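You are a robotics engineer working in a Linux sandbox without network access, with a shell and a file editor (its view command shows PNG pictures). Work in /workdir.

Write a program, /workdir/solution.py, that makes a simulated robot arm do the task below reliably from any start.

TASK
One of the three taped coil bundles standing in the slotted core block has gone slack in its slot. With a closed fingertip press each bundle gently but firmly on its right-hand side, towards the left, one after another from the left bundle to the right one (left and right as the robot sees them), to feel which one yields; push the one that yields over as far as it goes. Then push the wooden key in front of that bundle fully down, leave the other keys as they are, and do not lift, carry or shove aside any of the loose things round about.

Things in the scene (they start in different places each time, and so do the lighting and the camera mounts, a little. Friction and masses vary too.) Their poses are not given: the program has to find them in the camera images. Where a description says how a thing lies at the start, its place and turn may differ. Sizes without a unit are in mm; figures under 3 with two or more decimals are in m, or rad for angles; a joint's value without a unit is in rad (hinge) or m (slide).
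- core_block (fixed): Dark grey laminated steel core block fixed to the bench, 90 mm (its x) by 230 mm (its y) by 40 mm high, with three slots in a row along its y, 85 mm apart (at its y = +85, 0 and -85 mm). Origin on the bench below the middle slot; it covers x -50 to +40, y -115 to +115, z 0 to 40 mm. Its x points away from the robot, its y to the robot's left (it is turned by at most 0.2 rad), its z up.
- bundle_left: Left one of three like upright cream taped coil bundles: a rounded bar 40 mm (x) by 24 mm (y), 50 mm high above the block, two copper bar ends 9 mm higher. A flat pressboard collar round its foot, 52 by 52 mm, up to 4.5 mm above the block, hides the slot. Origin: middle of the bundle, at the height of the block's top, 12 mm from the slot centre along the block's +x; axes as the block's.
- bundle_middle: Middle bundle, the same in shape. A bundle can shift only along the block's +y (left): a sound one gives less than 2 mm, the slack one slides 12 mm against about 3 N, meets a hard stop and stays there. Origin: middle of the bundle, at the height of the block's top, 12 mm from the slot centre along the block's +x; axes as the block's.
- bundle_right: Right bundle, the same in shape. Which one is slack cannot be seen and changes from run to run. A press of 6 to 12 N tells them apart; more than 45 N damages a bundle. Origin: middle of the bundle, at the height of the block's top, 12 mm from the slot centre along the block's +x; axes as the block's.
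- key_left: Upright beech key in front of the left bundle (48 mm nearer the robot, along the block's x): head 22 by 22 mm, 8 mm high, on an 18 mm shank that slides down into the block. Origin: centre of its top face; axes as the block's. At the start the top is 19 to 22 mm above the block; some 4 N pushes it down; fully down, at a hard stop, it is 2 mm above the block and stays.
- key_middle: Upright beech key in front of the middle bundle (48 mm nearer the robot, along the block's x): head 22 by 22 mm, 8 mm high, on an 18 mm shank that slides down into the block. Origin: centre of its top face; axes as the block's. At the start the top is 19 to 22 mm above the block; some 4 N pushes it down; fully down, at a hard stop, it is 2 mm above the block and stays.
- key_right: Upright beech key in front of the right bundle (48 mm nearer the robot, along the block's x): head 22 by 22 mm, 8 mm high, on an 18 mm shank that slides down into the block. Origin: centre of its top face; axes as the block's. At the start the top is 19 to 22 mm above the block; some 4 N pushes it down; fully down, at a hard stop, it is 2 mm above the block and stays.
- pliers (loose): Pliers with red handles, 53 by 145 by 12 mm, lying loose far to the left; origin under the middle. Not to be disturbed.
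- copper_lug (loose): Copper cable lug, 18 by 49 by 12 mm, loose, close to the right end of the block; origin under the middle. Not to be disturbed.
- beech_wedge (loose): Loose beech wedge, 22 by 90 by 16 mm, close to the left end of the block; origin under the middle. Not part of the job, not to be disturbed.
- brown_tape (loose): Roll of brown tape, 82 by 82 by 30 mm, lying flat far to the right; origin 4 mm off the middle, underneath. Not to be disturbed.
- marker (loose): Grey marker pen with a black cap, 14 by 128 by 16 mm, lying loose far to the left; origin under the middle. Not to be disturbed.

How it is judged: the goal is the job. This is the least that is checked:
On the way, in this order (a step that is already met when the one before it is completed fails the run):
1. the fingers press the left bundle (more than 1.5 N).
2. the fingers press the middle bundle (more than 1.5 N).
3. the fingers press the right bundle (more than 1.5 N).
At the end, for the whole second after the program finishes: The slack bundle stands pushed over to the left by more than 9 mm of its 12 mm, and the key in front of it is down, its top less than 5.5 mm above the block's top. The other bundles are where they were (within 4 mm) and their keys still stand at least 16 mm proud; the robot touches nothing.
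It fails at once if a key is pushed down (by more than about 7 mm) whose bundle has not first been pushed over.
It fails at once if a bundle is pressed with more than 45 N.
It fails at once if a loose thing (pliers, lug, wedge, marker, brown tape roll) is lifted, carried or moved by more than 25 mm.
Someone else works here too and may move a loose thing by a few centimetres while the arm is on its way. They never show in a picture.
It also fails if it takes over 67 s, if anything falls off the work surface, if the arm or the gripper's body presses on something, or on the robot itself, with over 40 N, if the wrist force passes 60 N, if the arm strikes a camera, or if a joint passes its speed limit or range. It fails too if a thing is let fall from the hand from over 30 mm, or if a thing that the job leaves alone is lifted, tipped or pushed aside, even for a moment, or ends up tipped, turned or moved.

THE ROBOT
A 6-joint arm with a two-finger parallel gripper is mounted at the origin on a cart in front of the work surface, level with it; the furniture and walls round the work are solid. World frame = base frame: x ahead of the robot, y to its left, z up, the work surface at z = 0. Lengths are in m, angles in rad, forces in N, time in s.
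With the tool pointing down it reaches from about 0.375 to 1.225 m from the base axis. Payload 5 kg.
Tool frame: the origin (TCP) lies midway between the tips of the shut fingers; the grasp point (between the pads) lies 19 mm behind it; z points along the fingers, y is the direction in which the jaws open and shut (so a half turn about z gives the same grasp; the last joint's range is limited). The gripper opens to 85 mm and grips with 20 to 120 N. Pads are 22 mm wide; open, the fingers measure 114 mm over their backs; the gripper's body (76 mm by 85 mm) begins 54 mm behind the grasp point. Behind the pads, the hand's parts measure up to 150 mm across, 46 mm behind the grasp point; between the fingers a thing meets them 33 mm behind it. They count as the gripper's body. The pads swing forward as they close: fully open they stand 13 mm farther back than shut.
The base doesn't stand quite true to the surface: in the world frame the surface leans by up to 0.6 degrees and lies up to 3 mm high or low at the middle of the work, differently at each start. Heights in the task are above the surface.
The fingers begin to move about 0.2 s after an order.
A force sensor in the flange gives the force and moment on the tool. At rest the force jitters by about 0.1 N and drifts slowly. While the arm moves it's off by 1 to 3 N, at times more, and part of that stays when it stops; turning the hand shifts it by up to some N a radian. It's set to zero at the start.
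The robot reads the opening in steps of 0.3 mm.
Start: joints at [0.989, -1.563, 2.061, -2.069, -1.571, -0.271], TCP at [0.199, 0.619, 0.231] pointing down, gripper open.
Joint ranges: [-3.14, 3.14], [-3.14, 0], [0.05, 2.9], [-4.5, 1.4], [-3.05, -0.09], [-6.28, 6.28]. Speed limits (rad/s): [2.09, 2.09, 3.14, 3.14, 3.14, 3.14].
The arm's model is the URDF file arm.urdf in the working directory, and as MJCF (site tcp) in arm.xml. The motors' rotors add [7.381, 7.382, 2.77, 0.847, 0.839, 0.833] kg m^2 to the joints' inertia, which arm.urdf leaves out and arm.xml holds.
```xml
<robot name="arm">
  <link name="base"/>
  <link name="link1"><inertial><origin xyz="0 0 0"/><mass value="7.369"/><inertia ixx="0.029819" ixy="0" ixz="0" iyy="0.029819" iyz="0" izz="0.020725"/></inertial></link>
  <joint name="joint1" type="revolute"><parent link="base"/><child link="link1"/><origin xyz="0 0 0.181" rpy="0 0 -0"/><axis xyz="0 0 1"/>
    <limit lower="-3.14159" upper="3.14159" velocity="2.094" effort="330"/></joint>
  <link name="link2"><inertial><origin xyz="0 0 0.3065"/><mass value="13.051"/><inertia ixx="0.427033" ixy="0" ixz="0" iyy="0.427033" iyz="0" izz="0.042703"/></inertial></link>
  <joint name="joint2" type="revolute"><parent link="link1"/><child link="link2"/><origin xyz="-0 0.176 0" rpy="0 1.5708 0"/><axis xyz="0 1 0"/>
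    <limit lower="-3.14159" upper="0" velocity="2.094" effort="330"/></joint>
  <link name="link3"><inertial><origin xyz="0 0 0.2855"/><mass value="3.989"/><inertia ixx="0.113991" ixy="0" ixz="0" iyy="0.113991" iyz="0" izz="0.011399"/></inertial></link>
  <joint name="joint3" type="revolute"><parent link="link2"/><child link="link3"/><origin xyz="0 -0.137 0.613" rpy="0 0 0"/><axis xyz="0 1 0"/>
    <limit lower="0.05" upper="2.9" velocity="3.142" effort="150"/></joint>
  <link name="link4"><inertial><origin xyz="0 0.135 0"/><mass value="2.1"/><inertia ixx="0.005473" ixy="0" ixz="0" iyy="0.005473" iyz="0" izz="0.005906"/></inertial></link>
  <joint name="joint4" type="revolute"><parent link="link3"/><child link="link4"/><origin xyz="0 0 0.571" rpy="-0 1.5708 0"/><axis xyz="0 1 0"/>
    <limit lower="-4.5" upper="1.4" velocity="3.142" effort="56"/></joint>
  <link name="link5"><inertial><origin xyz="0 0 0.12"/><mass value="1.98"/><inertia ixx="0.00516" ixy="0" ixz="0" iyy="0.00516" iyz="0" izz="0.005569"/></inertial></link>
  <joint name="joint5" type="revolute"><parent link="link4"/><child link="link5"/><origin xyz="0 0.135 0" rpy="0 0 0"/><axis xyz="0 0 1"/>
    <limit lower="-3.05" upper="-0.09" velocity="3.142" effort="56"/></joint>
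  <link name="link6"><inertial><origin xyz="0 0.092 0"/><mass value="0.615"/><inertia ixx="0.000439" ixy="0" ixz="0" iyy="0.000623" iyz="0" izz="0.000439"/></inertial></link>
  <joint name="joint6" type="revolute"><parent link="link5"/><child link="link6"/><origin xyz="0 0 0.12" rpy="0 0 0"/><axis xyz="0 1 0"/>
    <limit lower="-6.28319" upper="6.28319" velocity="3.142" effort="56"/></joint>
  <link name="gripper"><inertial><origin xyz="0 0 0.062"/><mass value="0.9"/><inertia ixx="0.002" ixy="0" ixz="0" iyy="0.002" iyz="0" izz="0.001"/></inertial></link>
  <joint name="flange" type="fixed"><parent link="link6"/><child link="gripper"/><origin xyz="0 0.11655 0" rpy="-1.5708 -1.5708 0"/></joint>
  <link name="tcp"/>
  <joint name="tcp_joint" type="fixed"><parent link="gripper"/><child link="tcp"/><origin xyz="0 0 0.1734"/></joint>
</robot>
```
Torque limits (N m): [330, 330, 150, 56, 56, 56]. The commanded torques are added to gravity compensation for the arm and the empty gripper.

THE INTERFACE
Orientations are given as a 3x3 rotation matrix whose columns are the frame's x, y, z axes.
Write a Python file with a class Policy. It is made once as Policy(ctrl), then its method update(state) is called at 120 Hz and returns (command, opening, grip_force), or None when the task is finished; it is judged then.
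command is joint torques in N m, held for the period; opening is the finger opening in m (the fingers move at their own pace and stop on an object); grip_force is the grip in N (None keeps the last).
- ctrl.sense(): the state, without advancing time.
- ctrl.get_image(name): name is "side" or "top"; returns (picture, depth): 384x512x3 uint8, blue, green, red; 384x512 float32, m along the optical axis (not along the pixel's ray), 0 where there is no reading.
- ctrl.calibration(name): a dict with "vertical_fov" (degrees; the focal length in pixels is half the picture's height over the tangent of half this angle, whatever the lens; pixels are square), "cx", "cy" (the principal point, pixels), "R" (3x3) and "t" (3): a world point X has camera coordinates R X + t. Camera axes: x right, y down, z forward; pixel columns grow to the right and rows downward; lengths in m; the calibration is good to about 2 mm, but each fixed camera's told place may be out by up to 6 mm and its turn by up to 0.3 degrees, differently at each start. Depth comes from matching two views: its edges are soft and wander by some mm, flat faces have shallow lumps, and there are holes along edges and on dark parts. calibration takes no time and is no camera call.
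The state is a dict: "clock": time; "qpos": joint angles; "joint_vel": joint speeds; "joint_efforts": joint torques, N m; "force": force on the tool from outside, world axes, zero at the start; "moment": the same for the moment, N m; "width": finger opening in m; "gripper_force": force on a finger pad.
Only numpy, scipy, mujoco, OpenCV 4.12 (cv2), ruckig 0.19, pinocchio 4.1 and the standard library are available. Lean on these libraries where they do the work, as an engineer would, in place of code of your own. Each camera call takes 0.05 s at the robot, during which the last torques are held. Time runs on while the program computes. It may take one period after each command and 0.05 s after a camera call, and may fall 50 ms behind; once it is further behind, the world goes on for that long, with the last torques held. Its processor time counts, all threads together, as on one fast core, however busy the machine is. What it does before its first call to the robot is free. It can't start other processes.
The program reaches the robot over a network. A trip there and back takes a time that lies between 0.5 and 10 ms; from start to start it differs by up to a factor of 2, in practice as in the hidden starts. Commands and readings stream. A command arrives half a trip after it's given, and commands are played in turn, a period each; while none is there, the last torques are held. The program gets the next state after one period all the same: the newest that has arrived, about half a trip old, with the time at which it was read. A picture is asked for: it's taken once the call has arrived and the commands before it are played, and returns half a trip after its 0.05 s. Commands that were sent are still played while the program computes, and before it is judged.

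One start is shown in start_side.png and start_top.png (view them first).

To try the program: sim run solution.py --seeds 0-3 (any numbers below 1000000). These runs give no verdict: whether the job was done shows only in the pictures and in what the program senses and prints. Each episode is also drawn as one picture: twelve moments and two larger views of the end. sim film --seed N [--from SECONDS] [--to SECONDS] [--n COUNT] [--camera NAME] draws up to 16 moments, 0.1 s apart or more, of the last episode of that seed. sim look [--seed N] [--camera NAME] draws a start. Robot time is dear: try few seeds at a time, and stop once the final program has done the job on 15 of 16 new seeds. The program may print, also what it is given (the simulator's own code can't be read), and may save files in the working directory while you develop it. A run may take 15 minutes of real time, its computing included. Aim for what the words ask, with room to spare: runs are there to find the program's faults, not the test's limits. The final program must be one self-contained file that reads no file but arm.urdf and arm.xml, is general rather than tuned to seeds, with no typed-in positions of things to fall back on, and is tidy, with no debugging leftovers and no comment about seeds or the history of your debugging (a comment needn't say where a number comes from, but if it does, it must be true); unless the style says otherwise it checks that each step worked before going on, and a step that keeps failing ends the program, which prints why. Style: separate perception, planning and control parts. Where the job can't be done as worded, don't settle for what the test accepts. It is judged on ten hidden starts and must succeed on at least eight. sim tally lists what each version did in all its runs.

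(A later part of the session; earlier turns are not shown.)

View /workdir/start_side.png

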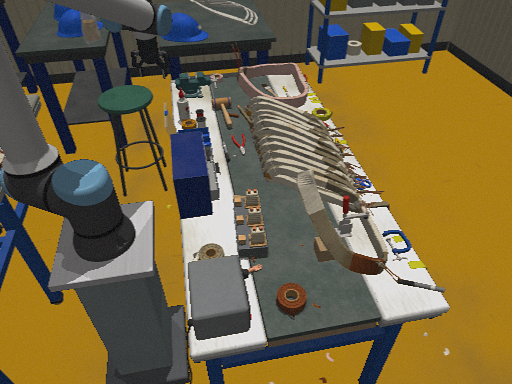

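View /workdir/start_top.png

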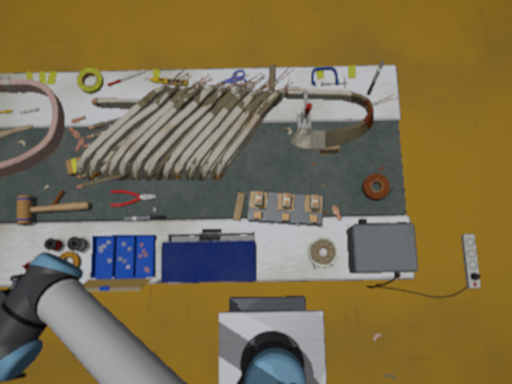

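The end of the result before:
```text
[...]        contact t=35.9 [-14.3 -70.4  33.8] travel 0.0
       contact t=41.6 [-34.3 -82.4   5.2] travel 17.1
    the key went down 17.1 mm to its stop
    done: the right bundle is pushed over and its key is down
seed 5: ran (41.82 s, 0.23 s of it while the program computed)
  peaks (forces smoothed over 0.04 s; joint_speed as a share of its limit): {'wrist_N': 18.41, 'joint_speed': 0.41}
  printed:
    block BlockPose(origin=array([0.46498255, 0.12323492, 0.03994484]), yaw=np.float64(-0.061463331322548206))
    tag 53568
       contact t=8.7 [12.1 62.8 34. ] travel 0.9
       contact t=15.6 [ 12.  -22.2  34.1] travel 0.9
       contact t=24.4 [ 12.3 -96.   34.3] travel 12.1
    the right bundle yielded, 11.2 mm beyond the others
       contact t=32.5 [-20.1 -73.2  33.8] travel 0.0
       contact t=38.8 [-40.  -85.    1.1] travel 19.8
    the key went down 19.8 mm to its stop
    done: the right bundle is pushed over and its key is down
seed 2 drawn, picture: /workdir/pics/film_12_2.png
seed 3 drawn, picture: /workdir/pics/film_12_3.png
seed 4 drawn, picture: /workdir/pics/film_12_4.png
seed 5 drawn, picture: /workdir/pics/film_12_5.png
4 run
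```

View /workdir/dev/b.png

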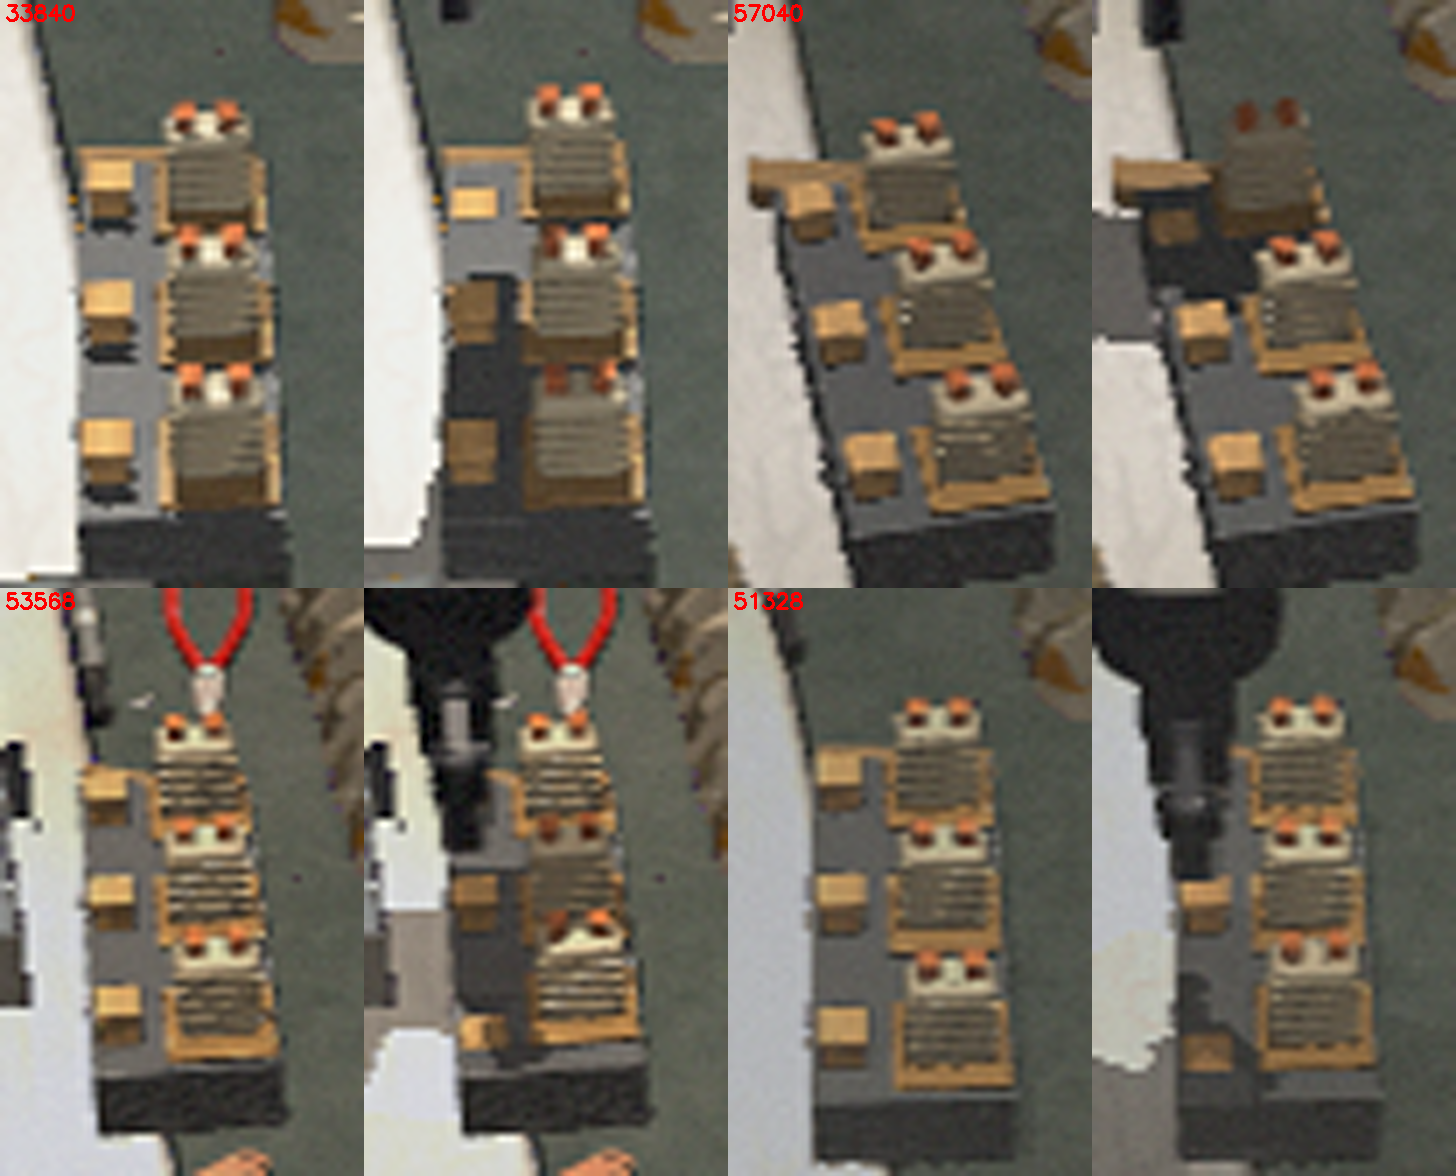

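```bash
cd /workdir; sed -n 108,370p solution.py; awk 'length>100' solution.py; sim run solution.py --seeds 100-107
```

```text
    def shifted(self, x=0.0, y=0.0, z=0.0):
        return replace(self, origin=self.to_world((x, y, z)))


# -------------------------------------------------------------- perception

FRAMES = 4                              # depth pictures averaged per camera
CELL = 0.004                            # height map resolution
MAP_CORNER = np.array([0.2, -0.8])      # the map covers the reachable bench
MAP_CELLS = (230, 400)
MIN_MATCH = 0.4                         # share of the relief's variance explained
MAX_FIT_ERROR = 0.003
MAX_CAMERA_DISAGREEMENT = 0.025


def point_cloud(ctrl, camera):
    """World points from the mean of a few depth pictures."""
    depths = np.array([ctrl.get_image(camera)[1] for _ in range(FRAMES)])
    cal = ctrl.calibration(camera)
    focal = depths.shape[1] / 2 / np.tan(np.radians(cal["vertical_fov"]) / 2)
    readings = (depths > 0).sum(axis=0)
    row, col = np.nonzero(readings > FRAMES // 2)
    z = depths.sum(axis=0)[row, col] / readings[row, col]
    points = np.column_stack([(col - cal["cx"]) * z / focal, (row - cal["cy"]) * z / focal, z])
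    return (points - cal["t"]) @ np.asarray(cal["R"])


def height_map(cloud):
    """Heights over the bench, with holes filled from their nearest neighbours."""
    cells = np.round((cloud[:, :2] - MAP_CORNER) / CELL).astype(int)
    inside = ((cells >= 0) & (cells < MAP_CELLS)).all(axis=1)
    heights = np.full(MAP_CELLS, -np.inf, np.float32)
    np.maximum.at(heights, tuple(cells[inside].T), cloud[inside, 2].astype(np.float32))
    nearest = ndimage.distance_transform_edt(
        np.isinf(heights), return_distances=False, return_indices=True)
    return heights[tuple(nearest)]


def match_block(cloud):
    """Rough pose of the block, by matching its relief against the height map."""
    heights = np.clip(height_map(cloud), 0.0, 0.11)
    half = np.array([16, 33])
    grid = CELL * np.stack(np.mgrid[-half[0]:half[0] + 1, -half[1]:half[1] + 1], axis=-1)
    best_score, best = -1.0, None
    for yaw in np.linspace(-0.24, 0.24, 13):
        relief = BLOCK_HEIGHT + BLOCK_SHAPE.height(grid @ rot_z(yaw)[:2, :2], -BLOCK_HEIGHT)
        misfits = cv2.matchTemplate(heights, relief.astype(np.float32), cv2.TM_SQDIFF)
        misfit, _, (col, row), _ = cv2.minMaxLoc(misfits)
        score = 1 - misfit / (relief.size * relief.var())
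        if score > best_score:
            xy = MAP_CORNER + CELL * (half + (row, col))
            best_score, best = score, BlockPose(np.append(xy, BLOCK_HEIGHT), yaw)
    if best_score < MIN_MATCH:
        raise StepFailed(f"nothing on the bench looks like the block (match {best_score:.2f})")
    return best


def fit_block(cloud, pose):
    """Refine the pose on one camera's points; None if they do not fit the block."""
    for _ in range(2):
        x, y, z = pose.to_local(cloud).T
        points = cloud[(np.abs(x + 0.005) < 0.053) & (np.abs(y) < 0.123)
                       & (z > -0.028) & (z < 0.075)]
        if len(points) < 500:
            return None
        fit = least_squares(
            lambda p: BLOCK_SHAPE.distance(BlockPose(p[:3], p[3]).to_local(points)),
            np.append(pose.origin, pose.yaw), loss="soft_l1", f_scale=0.003,
            x_scale=[1, 1, 1, 10], xtol=1e-4, ftol=1e-4, max_nfev=20)
        pose = BlockPose(fit.x[:3], fit.x[3])
    return pose if np.median(np.abs(fit.fun)) < MAX_FIT_ERROR else None


def survey(ctrl):
    """The block's pose, and the tall things round it as points in its frame."""
    top_cloud, side_cloud = point_cloud(ctrl, "top"), point_cloud(ctrl, "side")
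    top = fit_block(top_cloud, match_block(top_cloud))
    if top is None:
        raise StepFailed("the top picture does not fit the block's shape")

    # The cameras' errors are independent, so their mean is better than either.
    origin = top.origin.copy()
    side = fit_block(side_cloud, top)
    if side and np.linalg.norm(side.origin - origin) < MAX_CAMERA_DISAGREEMENT:
        origin = (origin + side.origin) / 2
    # The bench's height is known better than the cameras can tell it.
    origin[2] = BLOCK_HEIGHT + 0.3 * (origin[2] - BLOCK_HEIGHT)

    # Taken relative to the same camera's block, these are free of its offset.
    points = top.to_local(top_cloud)
    x, y, z = points.T
    on_block = (x > -0.054) & (x < 0.055) & (np.abs(y) < 0.125) & (z < 0.07)
    near = (np.abs(x) < 0.15) & (np.abs(y) < 0.22) & (z > 0.0) & (z < 0.3)
    return BlockPose(origin, top.yaw), points[near & ~on_block]


# ---------------------------------------------------------------- planning
# A hand pose is the vector (x, y, z, yaw, lean) of the TCP in the world.

TRAVEL_HEIGHT = 0.22        # above the block's top, on the way to it
HOVER_HEIGHT = 0.085        # above the block's top, clear of the bundles
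PRESS_HEIGHT = 0.034        # fingertip above the block's top when touching a bundle
GAP_MIDDLE = (SLOT_Y[0] - SLOT_Y[1]) / 2
MIN_YIELD = 0.0095          # the slack bundle at its stop, beyond a sound one
MAX_SOUND_SPREAD = 0.003


@dataclass(frozen=True)
class KeyStance:
    """How the hand stands on a key: offset along the block's x, turn and lean."""
    offset: float
    turn: float
    lean: float


def hand_pose(block, point, turn=0.0, lean=0.0):
    """TCP at a point of the block's frame; jaws along the block's y at turn 0."""
    return np.append(block.to_world(point), (block.yaw + turn, lean))


def side_press_pose(block, slot):
    """In the gap right of a bundle, the flat side of the shut fingers towards it."""
    return hand_pose(block, (BUNDLE_X, SLOT_Y[slot] - GAP_MIDDLE, PRESS_HEIGHT), np.pi / 2)


def front_touch_pose(block, slot):
    """Over the key, facing the front of the pushed-over bundle."""
    return hand_pose(block, (KEY_X + 0.002, SLOT_Y[slot] + BUNDLE_TRAVEL, PRESS_HEIGHT))


def key_press_pose(block, slot, stance):
    return hand_pose(block, (KEY_X + stance.offset, SLOT_Y[slot], PRESS_HEIGHT),
                     stance.turn, stance.lean)


def at_height(block, pose, height):
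    raised = pose.copy()
    raised[2] = block.origin[2] + height
    return raised


def choose_key_stance(block, surroundings, slot):
    """The stance that keeps the hand clearest of the pushed-over bundle and the
    surroundings when the key is down; upright and centred where there is room."""
    key = np.array([KEY_X, SLOT_Y[slot], KEY_DOWN])
    across = BUNDLE_TRAVEL + SLOT_Y[slot] + np.linspace(-1, 1, 7) * BUNDLE_HALF_Y
    front = BUNDLE_X - BUNDLE_HALF_X
    bundle = [(x, y, z) for y in across
              for x, z in ((front, BUNDLE_TOP), (front + 0.004, BUNDLE_TOP + 0.009))]
    close = surroundings[HAND_SHAPE.distance((surroundings - key) * (1, 1, -1)) < 0.035]
    obstacles = np.vstack([bundle, close])

    def merit(stance):
        rotation = block.axes.T @ hand_rotation(block.yaw + stance.turn, stance.lean)
        tip = key + (stance.offset, 0, 0)
        clearance = HAND_SHAPE.distance((obstacles - tip) @ rotation).min()
        awkwardness = 0.1 * abs(stance.offset) + 0.002 * abs(stance.turn) + 0.01 * abs(stance.lean)
        return min(clearance, 0.011) - awkwardness

    options = itertools.product((-0.003, -0.0015, 0.0, 0.0015, 0.003, 0.0045),
                                (-0.2, 0.0, 0.2), (0.0, 0.04, 0.08))
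    return max((KeyStance(*option) for option in options), key=merit)


def find_slack(face_offsets):
    """The bundle that went all the way over, and the sound ones' mean offset, from
    where each pressed face ended up relative to its slot."""
    low, middle, high = np.argsort(face_offsets)
    sound = (face_offsets[low] + face_offsets[middle]) / 2
    if (face_offsets[high] - sound < MIN_YIELD
            or face_offsets[middle] - face_offsets[low] > MAX_SOUND_SPREAD):
        raise StepFailed("no single bundle went over to its stop "
                         f"(faces at {np.round(1000 * np.array(face_offsets), 1)} mm)")
    return int(high), sound


# ----------------------------------------------------------------- control

@dataclass(frozen=True)
class Pace:
    speed: float
    acceleration: float
    force_limit: float      # a change of force beyond this means a collision


@dataclass(frozen=True)
class Contact:
    """How a press ended."""
    tip: np.ndarray         # where the TCP came to rest
    travel: float           # how far it had gone against resistance


FAST = Pace(0.35, 0.8, 30.0)
CAREFUL = Pace(0.06, 0.3, 12.0)
PRESS_SPEED = 0.010
PRESS_ADMITTANCE = 0.001    # m/s for each newton short of the wanted force
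PRESS_LAG = 0.12            # smooths the speed, which keeps stiff contacts stable
PRESS_TIMEOUT = 10.0
RESISTANCE = 1.5            # the least force told apart from the sensor's error


class Arm:
    """Joint servo that follows a hand pose.  Motions are generators which advance
    the wanted pose by one period each time they are resumed."""

    KP, KD = 400.0, 32.0
    MAX_TORQUE = np.array([330.0, 330.0, 150.0, 56.0, 56.0, 56.0]) / 2

    def __init__(self):
        self.model = mujoco.MjModel.from_xml_path("arm.xml")
        self.model.opt.gravity[:] = 0
        self.data = mujoco.MjData(self.model)
        self.site = self.model.site("tcp").id
        self.forces = deque(maxlen=24)
        self.state = self.tip = self.pose = self.q_ref = None
        self.qd_ref = np.zeros(6)

    def _kinematics(self, q):
        self.data.qpos[:] = q
        mujoco.mj_kinematics(self.model, self.data)
        return (self.data.site_xpos[self.site].copy(),
                self.data.site_xmat[self.site].reshape(3, 3).copy())

    def _joints_for(self, pose, q):
        """Inverse kinematics by Newton steps from the nearby joint angles q."""
        wanted = hand_rotation(*pose[3:])
        jacobian = np.zeros((6, 6))
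        for _ in range(2):
            position, rotation = self._kinematics(q)
            mujoco.mj_comPos(self.model, self.data)
            mujoco.mj_jacSite(self.model, self.data, jacobian[:3], jacobian[3:], self.site)
            turn = Rotation.from_matrix(wanted @ rotation.T).as_rotvec()
            q = q + np.linalg.solve(jacobian, np.append(pose[:3] - position, turn))
        return q

    def observe(self, state):
        self.state = state
        self.forces.append(np.asarray(state["force"]))
        self.tip, rotation = self._kinematics(state["qpos"])
        if self.pose is None:
            self.pose = np.append(self.tip, (np.arctan2(rotation[1, 0], rotation[0, 0]), 0.0))
            self.q_ref = self._joints_for(self.pose, np.array(state["qpos"]))

    def torques(self):
        """Computed-torque PD towards the wanted pose."""
        q_ref = self._joints_for(self.pose, self.q_ref)
        qd_ref = (q_ref - self.q_ref) / DT
        qdd_ref = np.clip((qd_ref - self.qd_ref) / DT, -8.0, 8.0)
        error = self.q_ref - self.state["qpos"]
        speed_error = self.qd_ref - self.state["joint_vel"]
        self.q_ref, self.qd_ref = q_ref, qd_ref

        self.data.qpos[:], self.data.qvel[:] = self.state["qpos"], qd_ref
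        self.data.qacc[:] = qdd_ref + self.KP * error + self.KD * speed_error
        mujoco.mj_inverse(self.model, self.data)
        return np.clip(self.data.qfrc_inverse, -self.MAX_TORQUE, self.MAX_TORQUE)

    def force(self, samples=4):
        """Mean of the latest force readings."""
        return np.mean(list(self.forces)[-samples:], axis=0)

    def wait(self, seconds):
        for _ in range(round(seconds / DT)):
seed 100: ran (44.52 s, 0.3 s of it while the program computed)
  peaks (forces smoothed over 0.04 s; joint_speed as a share of its limit): {'wrist_N': 15.02, 'joint_speed': 0.49}
  printed:
    the left bundle yielded, 11.2 mm beyond the others
    the key went down 19.7 mm to its stop
    done: the left bundle is pushed over and its key is down
seed 101: ran (42.38 s, 0.2 s of it while the program computed)
  peaks (forces smoothed over 0.04 s; joint_speed as a share of its limit): {'wrist_N': 17.86, 'joint_speed': 0.49}
  printed:
    the left bundle yielded, 11.2 mm beyond the others
    the key went down 19.0 mm to its stop
    done: the left bundle is pushed over and its key is down
seed 102: ran (41.98 s, 0.17 s of it while the program computed)
  peaks (forces smoothed over 0.04 s; joint_speed as a share of its limit): {'wrist_N': 15.93, 'joint_speed': 0.49}
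  printed:
    the left bundle yielded, 11.2 mm beyond the others
    the key went down 18.2 mm to its stop
    done: the left bundle is pushed over and its key is down
seed 103: ran (39.89 s, 0.39 s of it while the program computed)
  peaks (forces smoothed over 0.04 s; joint_speed as a share of its limit): {'wrist_N': 15.4, 'joint_speed': 0.44}
  printed:
    the right bundle yielded, 11.1 mm beyond the others
    the key went down 19.4 mm to its stop
    done: the right bundle is pushed over and its key is down
seed 104: ran (41.88 s, 0.28 s of it while the program computed)
  peaks (forces smoothed over 0.04 s; joint_speed as a share of its limit): {'wrist_N': 14.32, 'joint_speed': 0.5}
  printed:
    the left bundle yielded, 11.1 mm beyond the others
    the key went down 19.2 mm to its stop
    done: the left bundle is pushed over and its key is down
seed 105: ran (41.13 s, 0.33 s of it while the program computed)
  peaks (forces smoothed over 0.04 s; joint_speed as a share of its limit): {'wrist_N': 16.58, 'joint_speed': 0.45}
  printed:
    the middle bundle yielded, 11.2 mm beyond the others
    the key went down 18.2 mm to its stop
    done: the middle bundle is pushed over and its key is down
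seed 106: ran (43.84 s, 0.17 s of it while the program computed)
  peaks (forces smoothed over 0.04 s; joint_speed as a share of its limit): {'wrist_N': 16.92, 'joint_speed': 0.47}
  printed:
    the left bundle yielded, 11.1 mm beyond the others
    the key went down 18.8 mm to its stop
    done: the left bundle is pushed over and its key is down
seed 107: ran (42.61 s, 0.25 s of it while the program computed)
  peaks (forces smoothed over 0.04 s; joint_speed as a share of its limit): {'wrist_N': 17.92, 'joint_speed': 0.43}
  printed:
    the right bundle yielded, 11.2 mm beyond the others
    the key went down 17.3 mm to its stop
    done: the right bundle is pushed over and its key is down
seed 100 drawn, picture: /workdir/pics/film_20_100.png
seed 101 drawn, picture: /workdir/pics/film_20_101.png
seed 102 drawn, picture: /workdir/pics/film_20_102.png
seed 103 drawn, picture: /workdir/pics/film_20_103.png
seed 104 drawn, picture: /workdir/pics/film_20_104.png
seed 105 drawn, picture: /workdir/pics/film_20_105.png
seed 106 drawn, picture: /workdir/pics/film_20_106.png
seed 107 drawn, picture: /workdir/pics/film_20_107.png
8 run
```

```bash
cd /workdir; sim run solution.py --seeds 108-115 | grep -v drawn; cat > dev/ends.py <<'E'
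import cv2,glob,numpy as np
for out,seeds in (('a',range(100,108)),('b',range(108,116))):
    T=[]
    for s in seeds:
        im=cv2.imread(glob.glob(f'pics/film_*_{s}.png')[0])
        c=cv2.resize(im[825:990,848:938],None,fx=4.6,fy=4.6,interpolation=2);cv2.putText(c,str(s),(5,25),0,.9,(0,0,255),2);T.append(c)
    cv2.imwrite(f'dev/{out}.png',np.vstack([np.hstack(T[:4]),np.hstack(T[4:])]))
E
python3 dev/ends.py; sim tally
```

View /workdir/dev/a.png

View /workdir/dev/b.png

```text
seed 108: ran (42.3 s, 0.35 s of it while the program computed)
  peaks (forces smoothed over 0.04 s; joint_speed as a share of its limit): {'wrist_N': 17.81, 'joint_speed': 0.43}
  printed:
    the right bundle yielded, 11.2 mm beyond the others
    the key went down 19.7 mm to its stop
    done: the right bundle is pushed over and its key is down
seed 109: ran (43.57 s, 0.44 s of it while the program computed)
  peaks (forces smoothed over 0.04 s; joint_speed as a share of its limit): {'wrist_N': 16.56, 'joint_speed': 0.41}
  printed:
    the right bundle yielded, 11.2 mm beyond the others
    the key went down 18.1 mm to its stop
    done: the right bundle is pushed over and its key is down
seed 110: ran (43.82 s, 0.34 s of it while the program computed)
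  peaks (forces smoothed over 0.04 s; joint_speed as a share of its limit): {'wrist_N': 17.25, 'joint_speed': 0.49}
  printed:
    the left bundle yielded, 11.1 mm beyond the others
    the key went down 17.8 mm to its stop
    done: the left bundle is pushed over and its key is down
seed 111: ran (44.33 s, 0.31 s of it while the program computed)
  peaks (forces smoothed over 0.04 s; joint_speed as a share of its limit): {'wrist_N': 17.6, 'joint_speed': 0.47}
  printed:
    the left bundle yielded, 11.2 mm beyond the others
    the key went down 18.1 mm to its stop
    done: the left bundle is pushed over and its key is down
seed 112: ran (41.11 s, 0.24 s of it while the program computed)
  peaks (forces smoothed over 0.04 s; joint_speed as a share of its limit): {'wrist_N': 15.02, 'joint_speed': 0.5}
  printed:
    the left bundle yielded, 11.2 mm beyond the others
    the key went down 17.0 mm to its stop
    done: the left bundle is pushed over and its key is down
seed 113: ran (42.75 s, 0.65 s of it while the program computed)
  peaks (forces smoothed over 0.04 s; joint_speed as a share of its limit): {'wrist_N': 16.06, 'joint_speed': 0.45}
  printed:
    the middle bundle yielded, 11.1 mm beyond the others
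    the key went down 19.4 mm to its stop
    done: the middle bundle is pushed over and its key is down
seed 114: ran (43.76 s, 0.38 s of it while the program computed)
  peaks (forces smoothed over 0.04 s; joint_speed as a share of its limit): {'wrist_N': 15.84, 'joint_speed': 0.45}
  printed:
    the right bundle yielded, 11.2 mm beyond the others
    the key went down 18.4 mm to its stop
    done: the right bundle is pushed over and its key is down
seed 115: ran (43.72 s, 0.42 s of it while the program computed)
  peaks (forces smoothed over 0.04 s; joint_speed as a share of its limit): {'wrist_N': 16.05, 'joint_speed': 0.49}
  printed:
    the left bundle yielded, 11.2 mm beyond the others
    the key went down 17.5 mm to its stop
    done: the left bundle is pushed over and its key is down
8 run
version 1, dev/cap.py: 6 runs, on seeds 0-5; peak wrist force 0 N, highest fall 0 mm, largest shift of a thing to be left alone 0 mm
version 2, dev/logged.py: 1 runs, on seeds 0; peak wrist force 10 N, highest fall 0 mm, largest shift of a thing to be left alone 0 mm
version 3, dev/logged.py: 1 runs, on seeds 1; peak wrist force 20 N, highest fall 0 mm, largest shift of a thing to be left alone 0 mm
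version 4, dev/logged.py: 4 runs, on seeds 2-5; peak wrist force 18 N, highest fall 0 mm, largest shift of a thing to be left alone 0 mm
version 5, solution.py as it stands: 16 runs, on seeds 100-115; peak wrist force 18 N, highest fall 0 mm, largest shift of a thing to be left alone 0 mm
```

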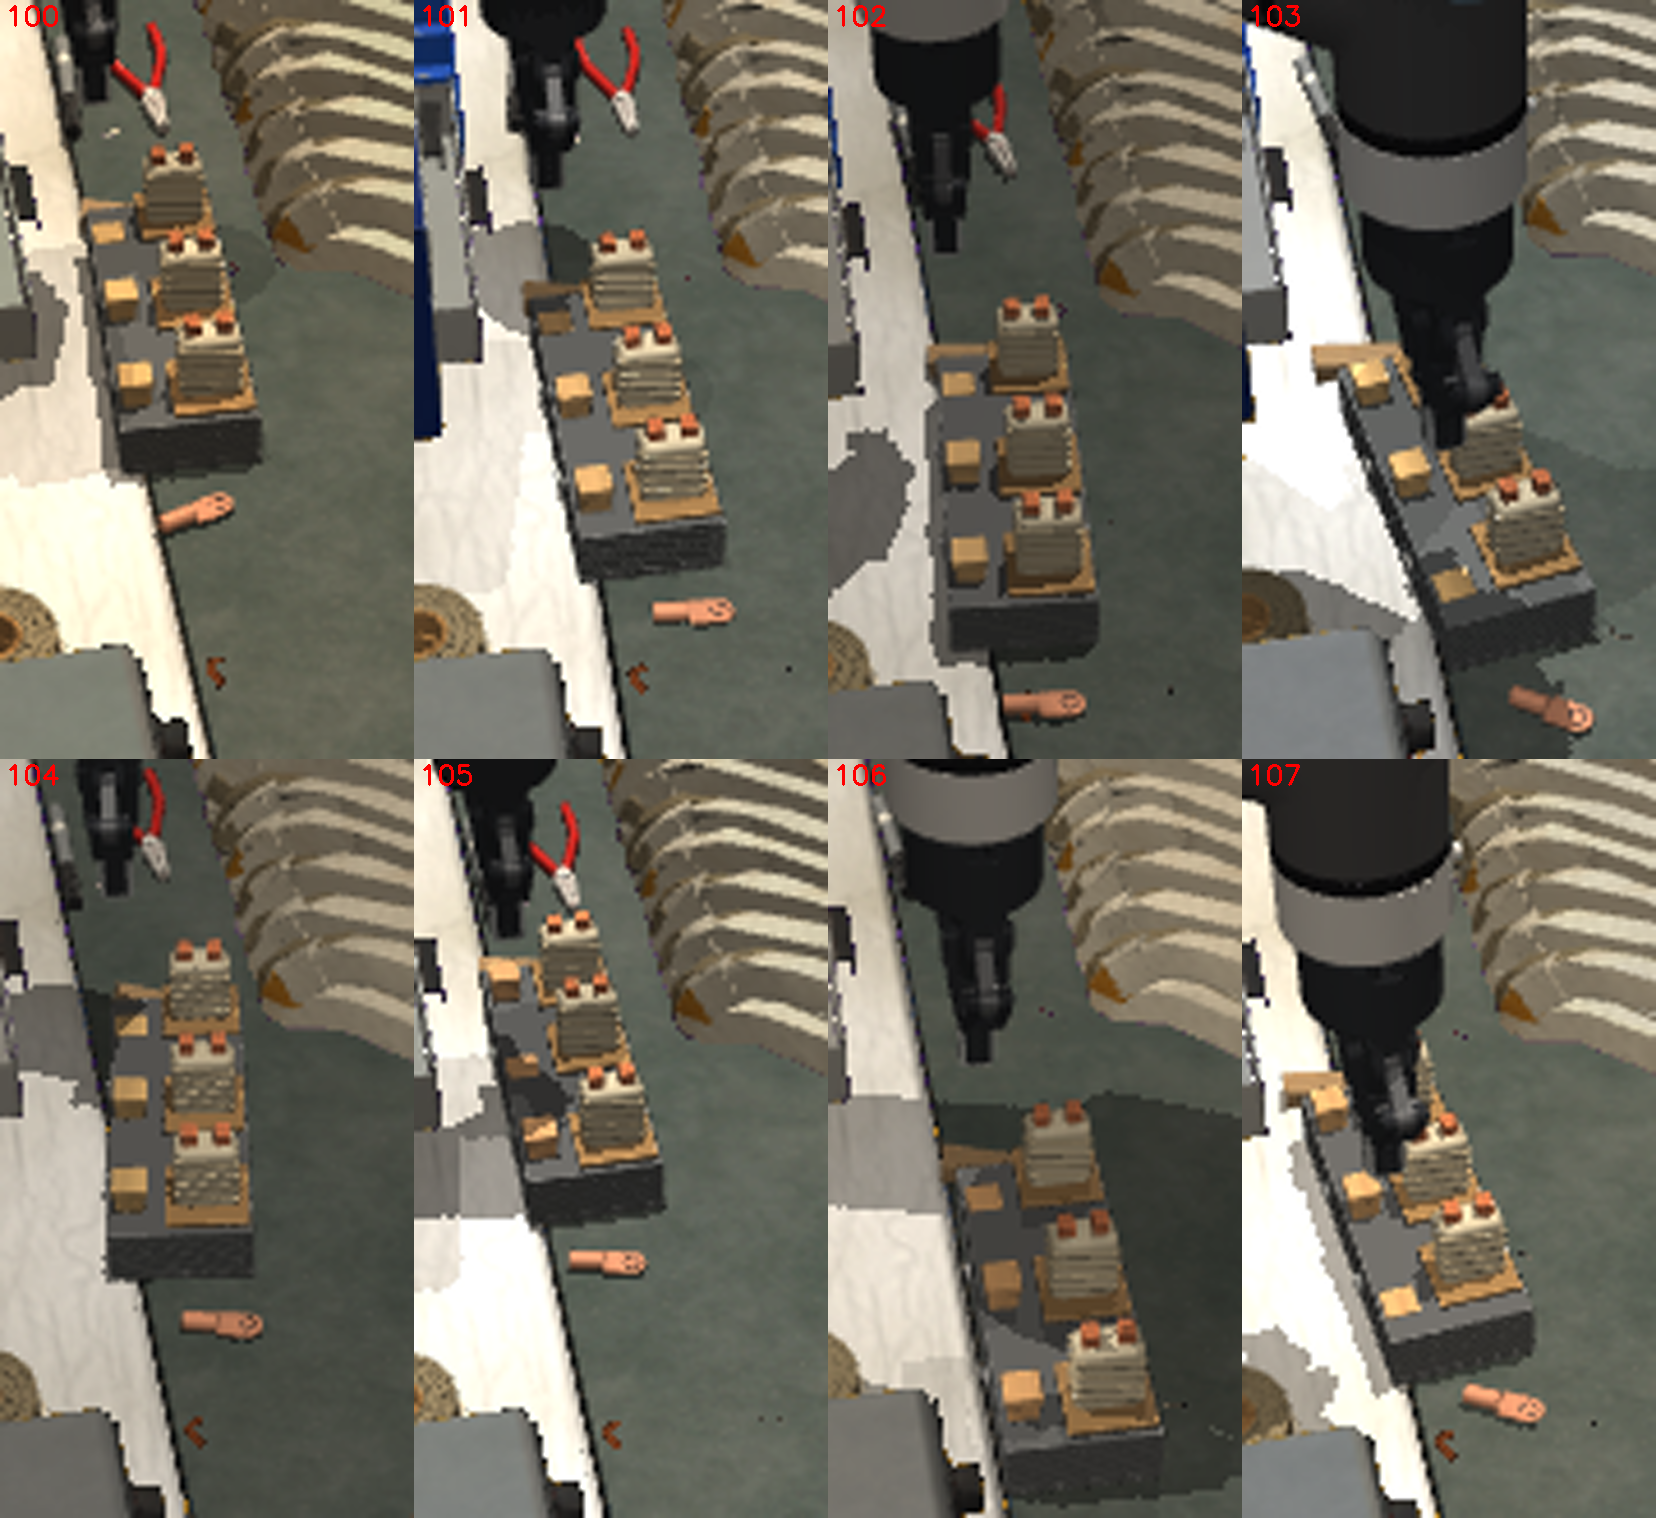

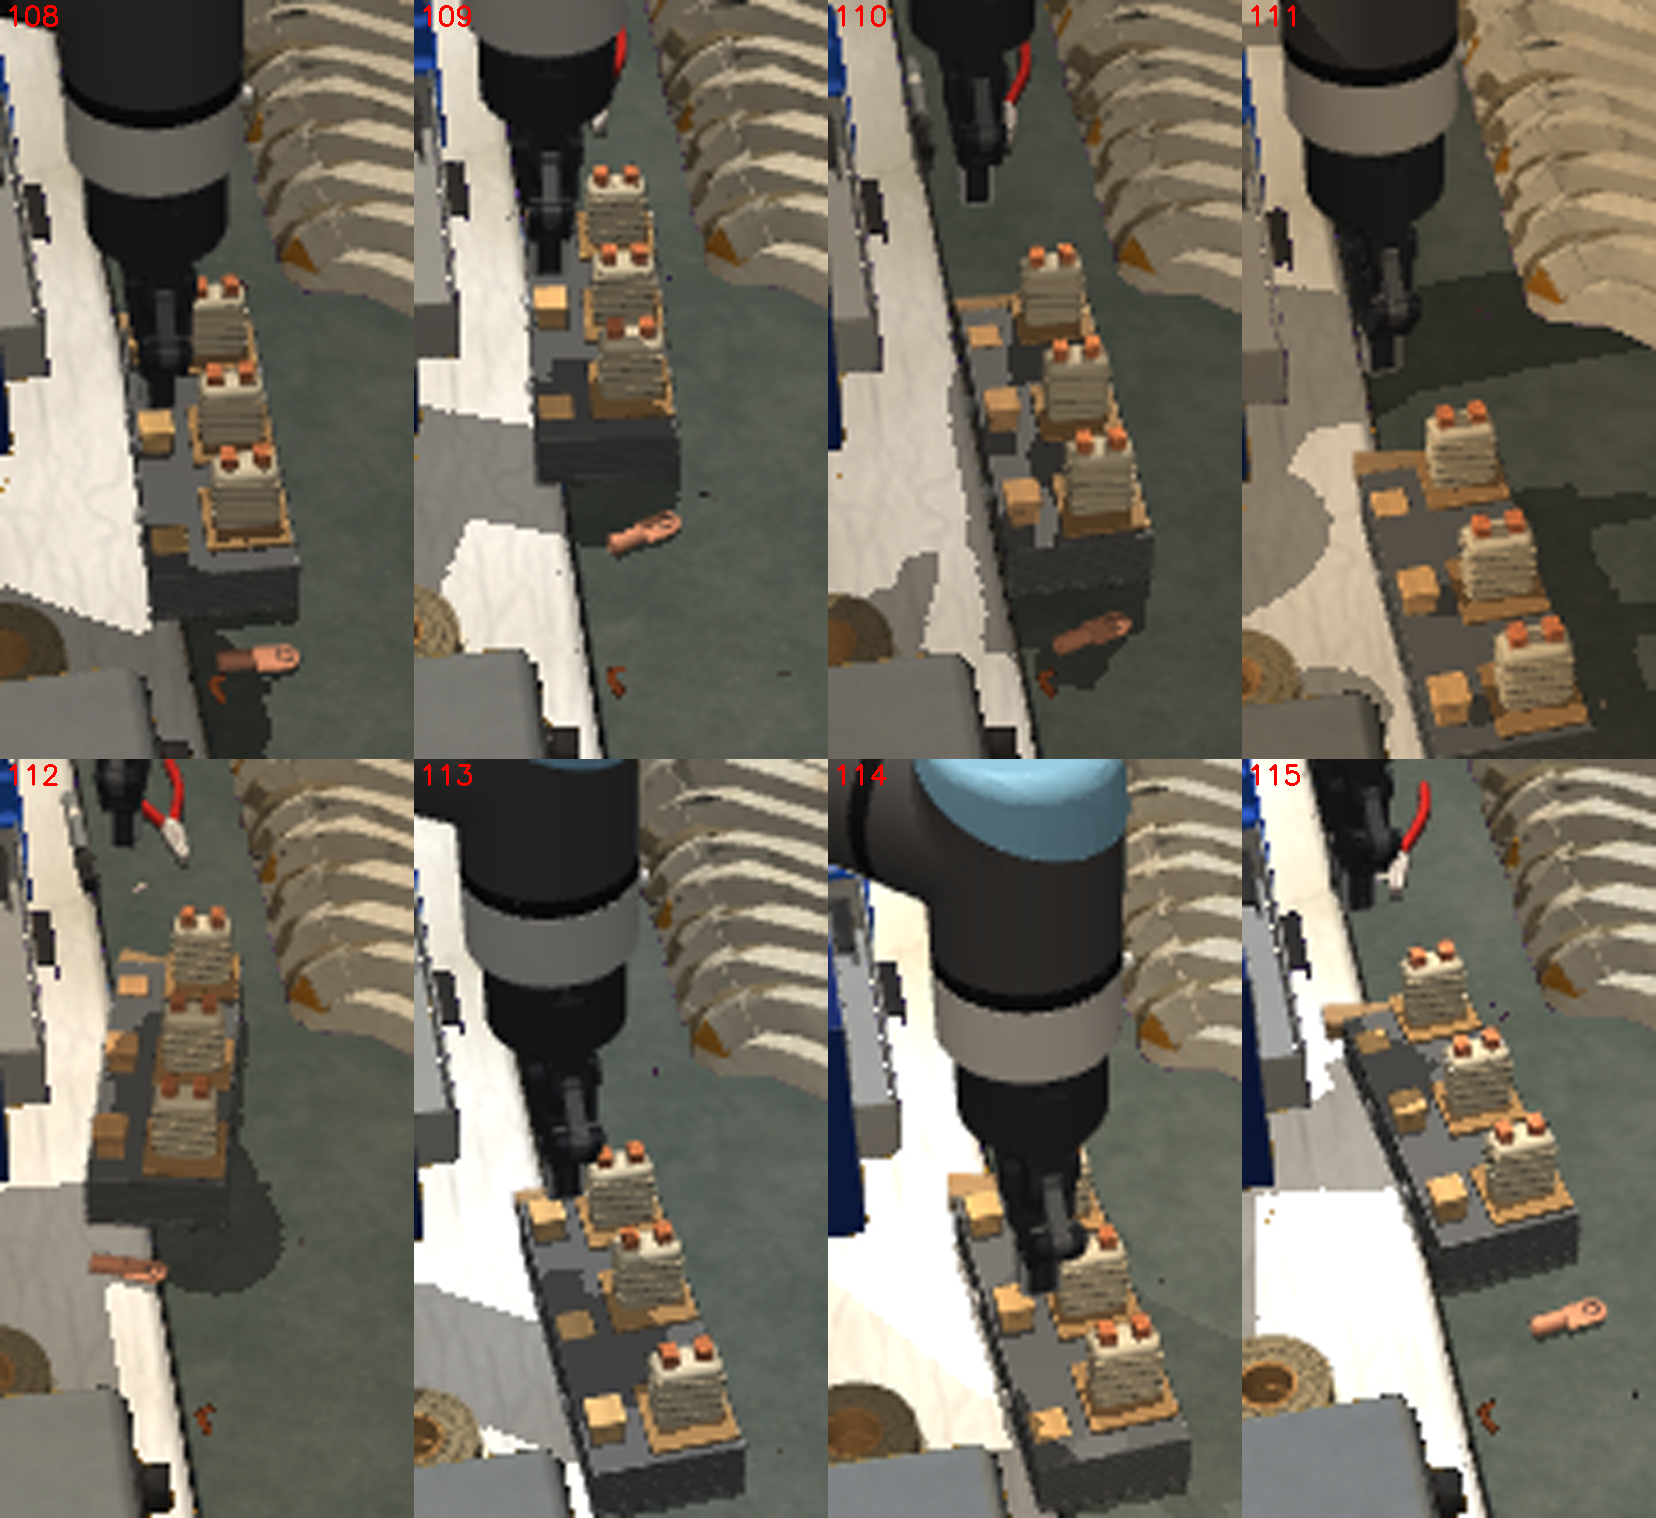

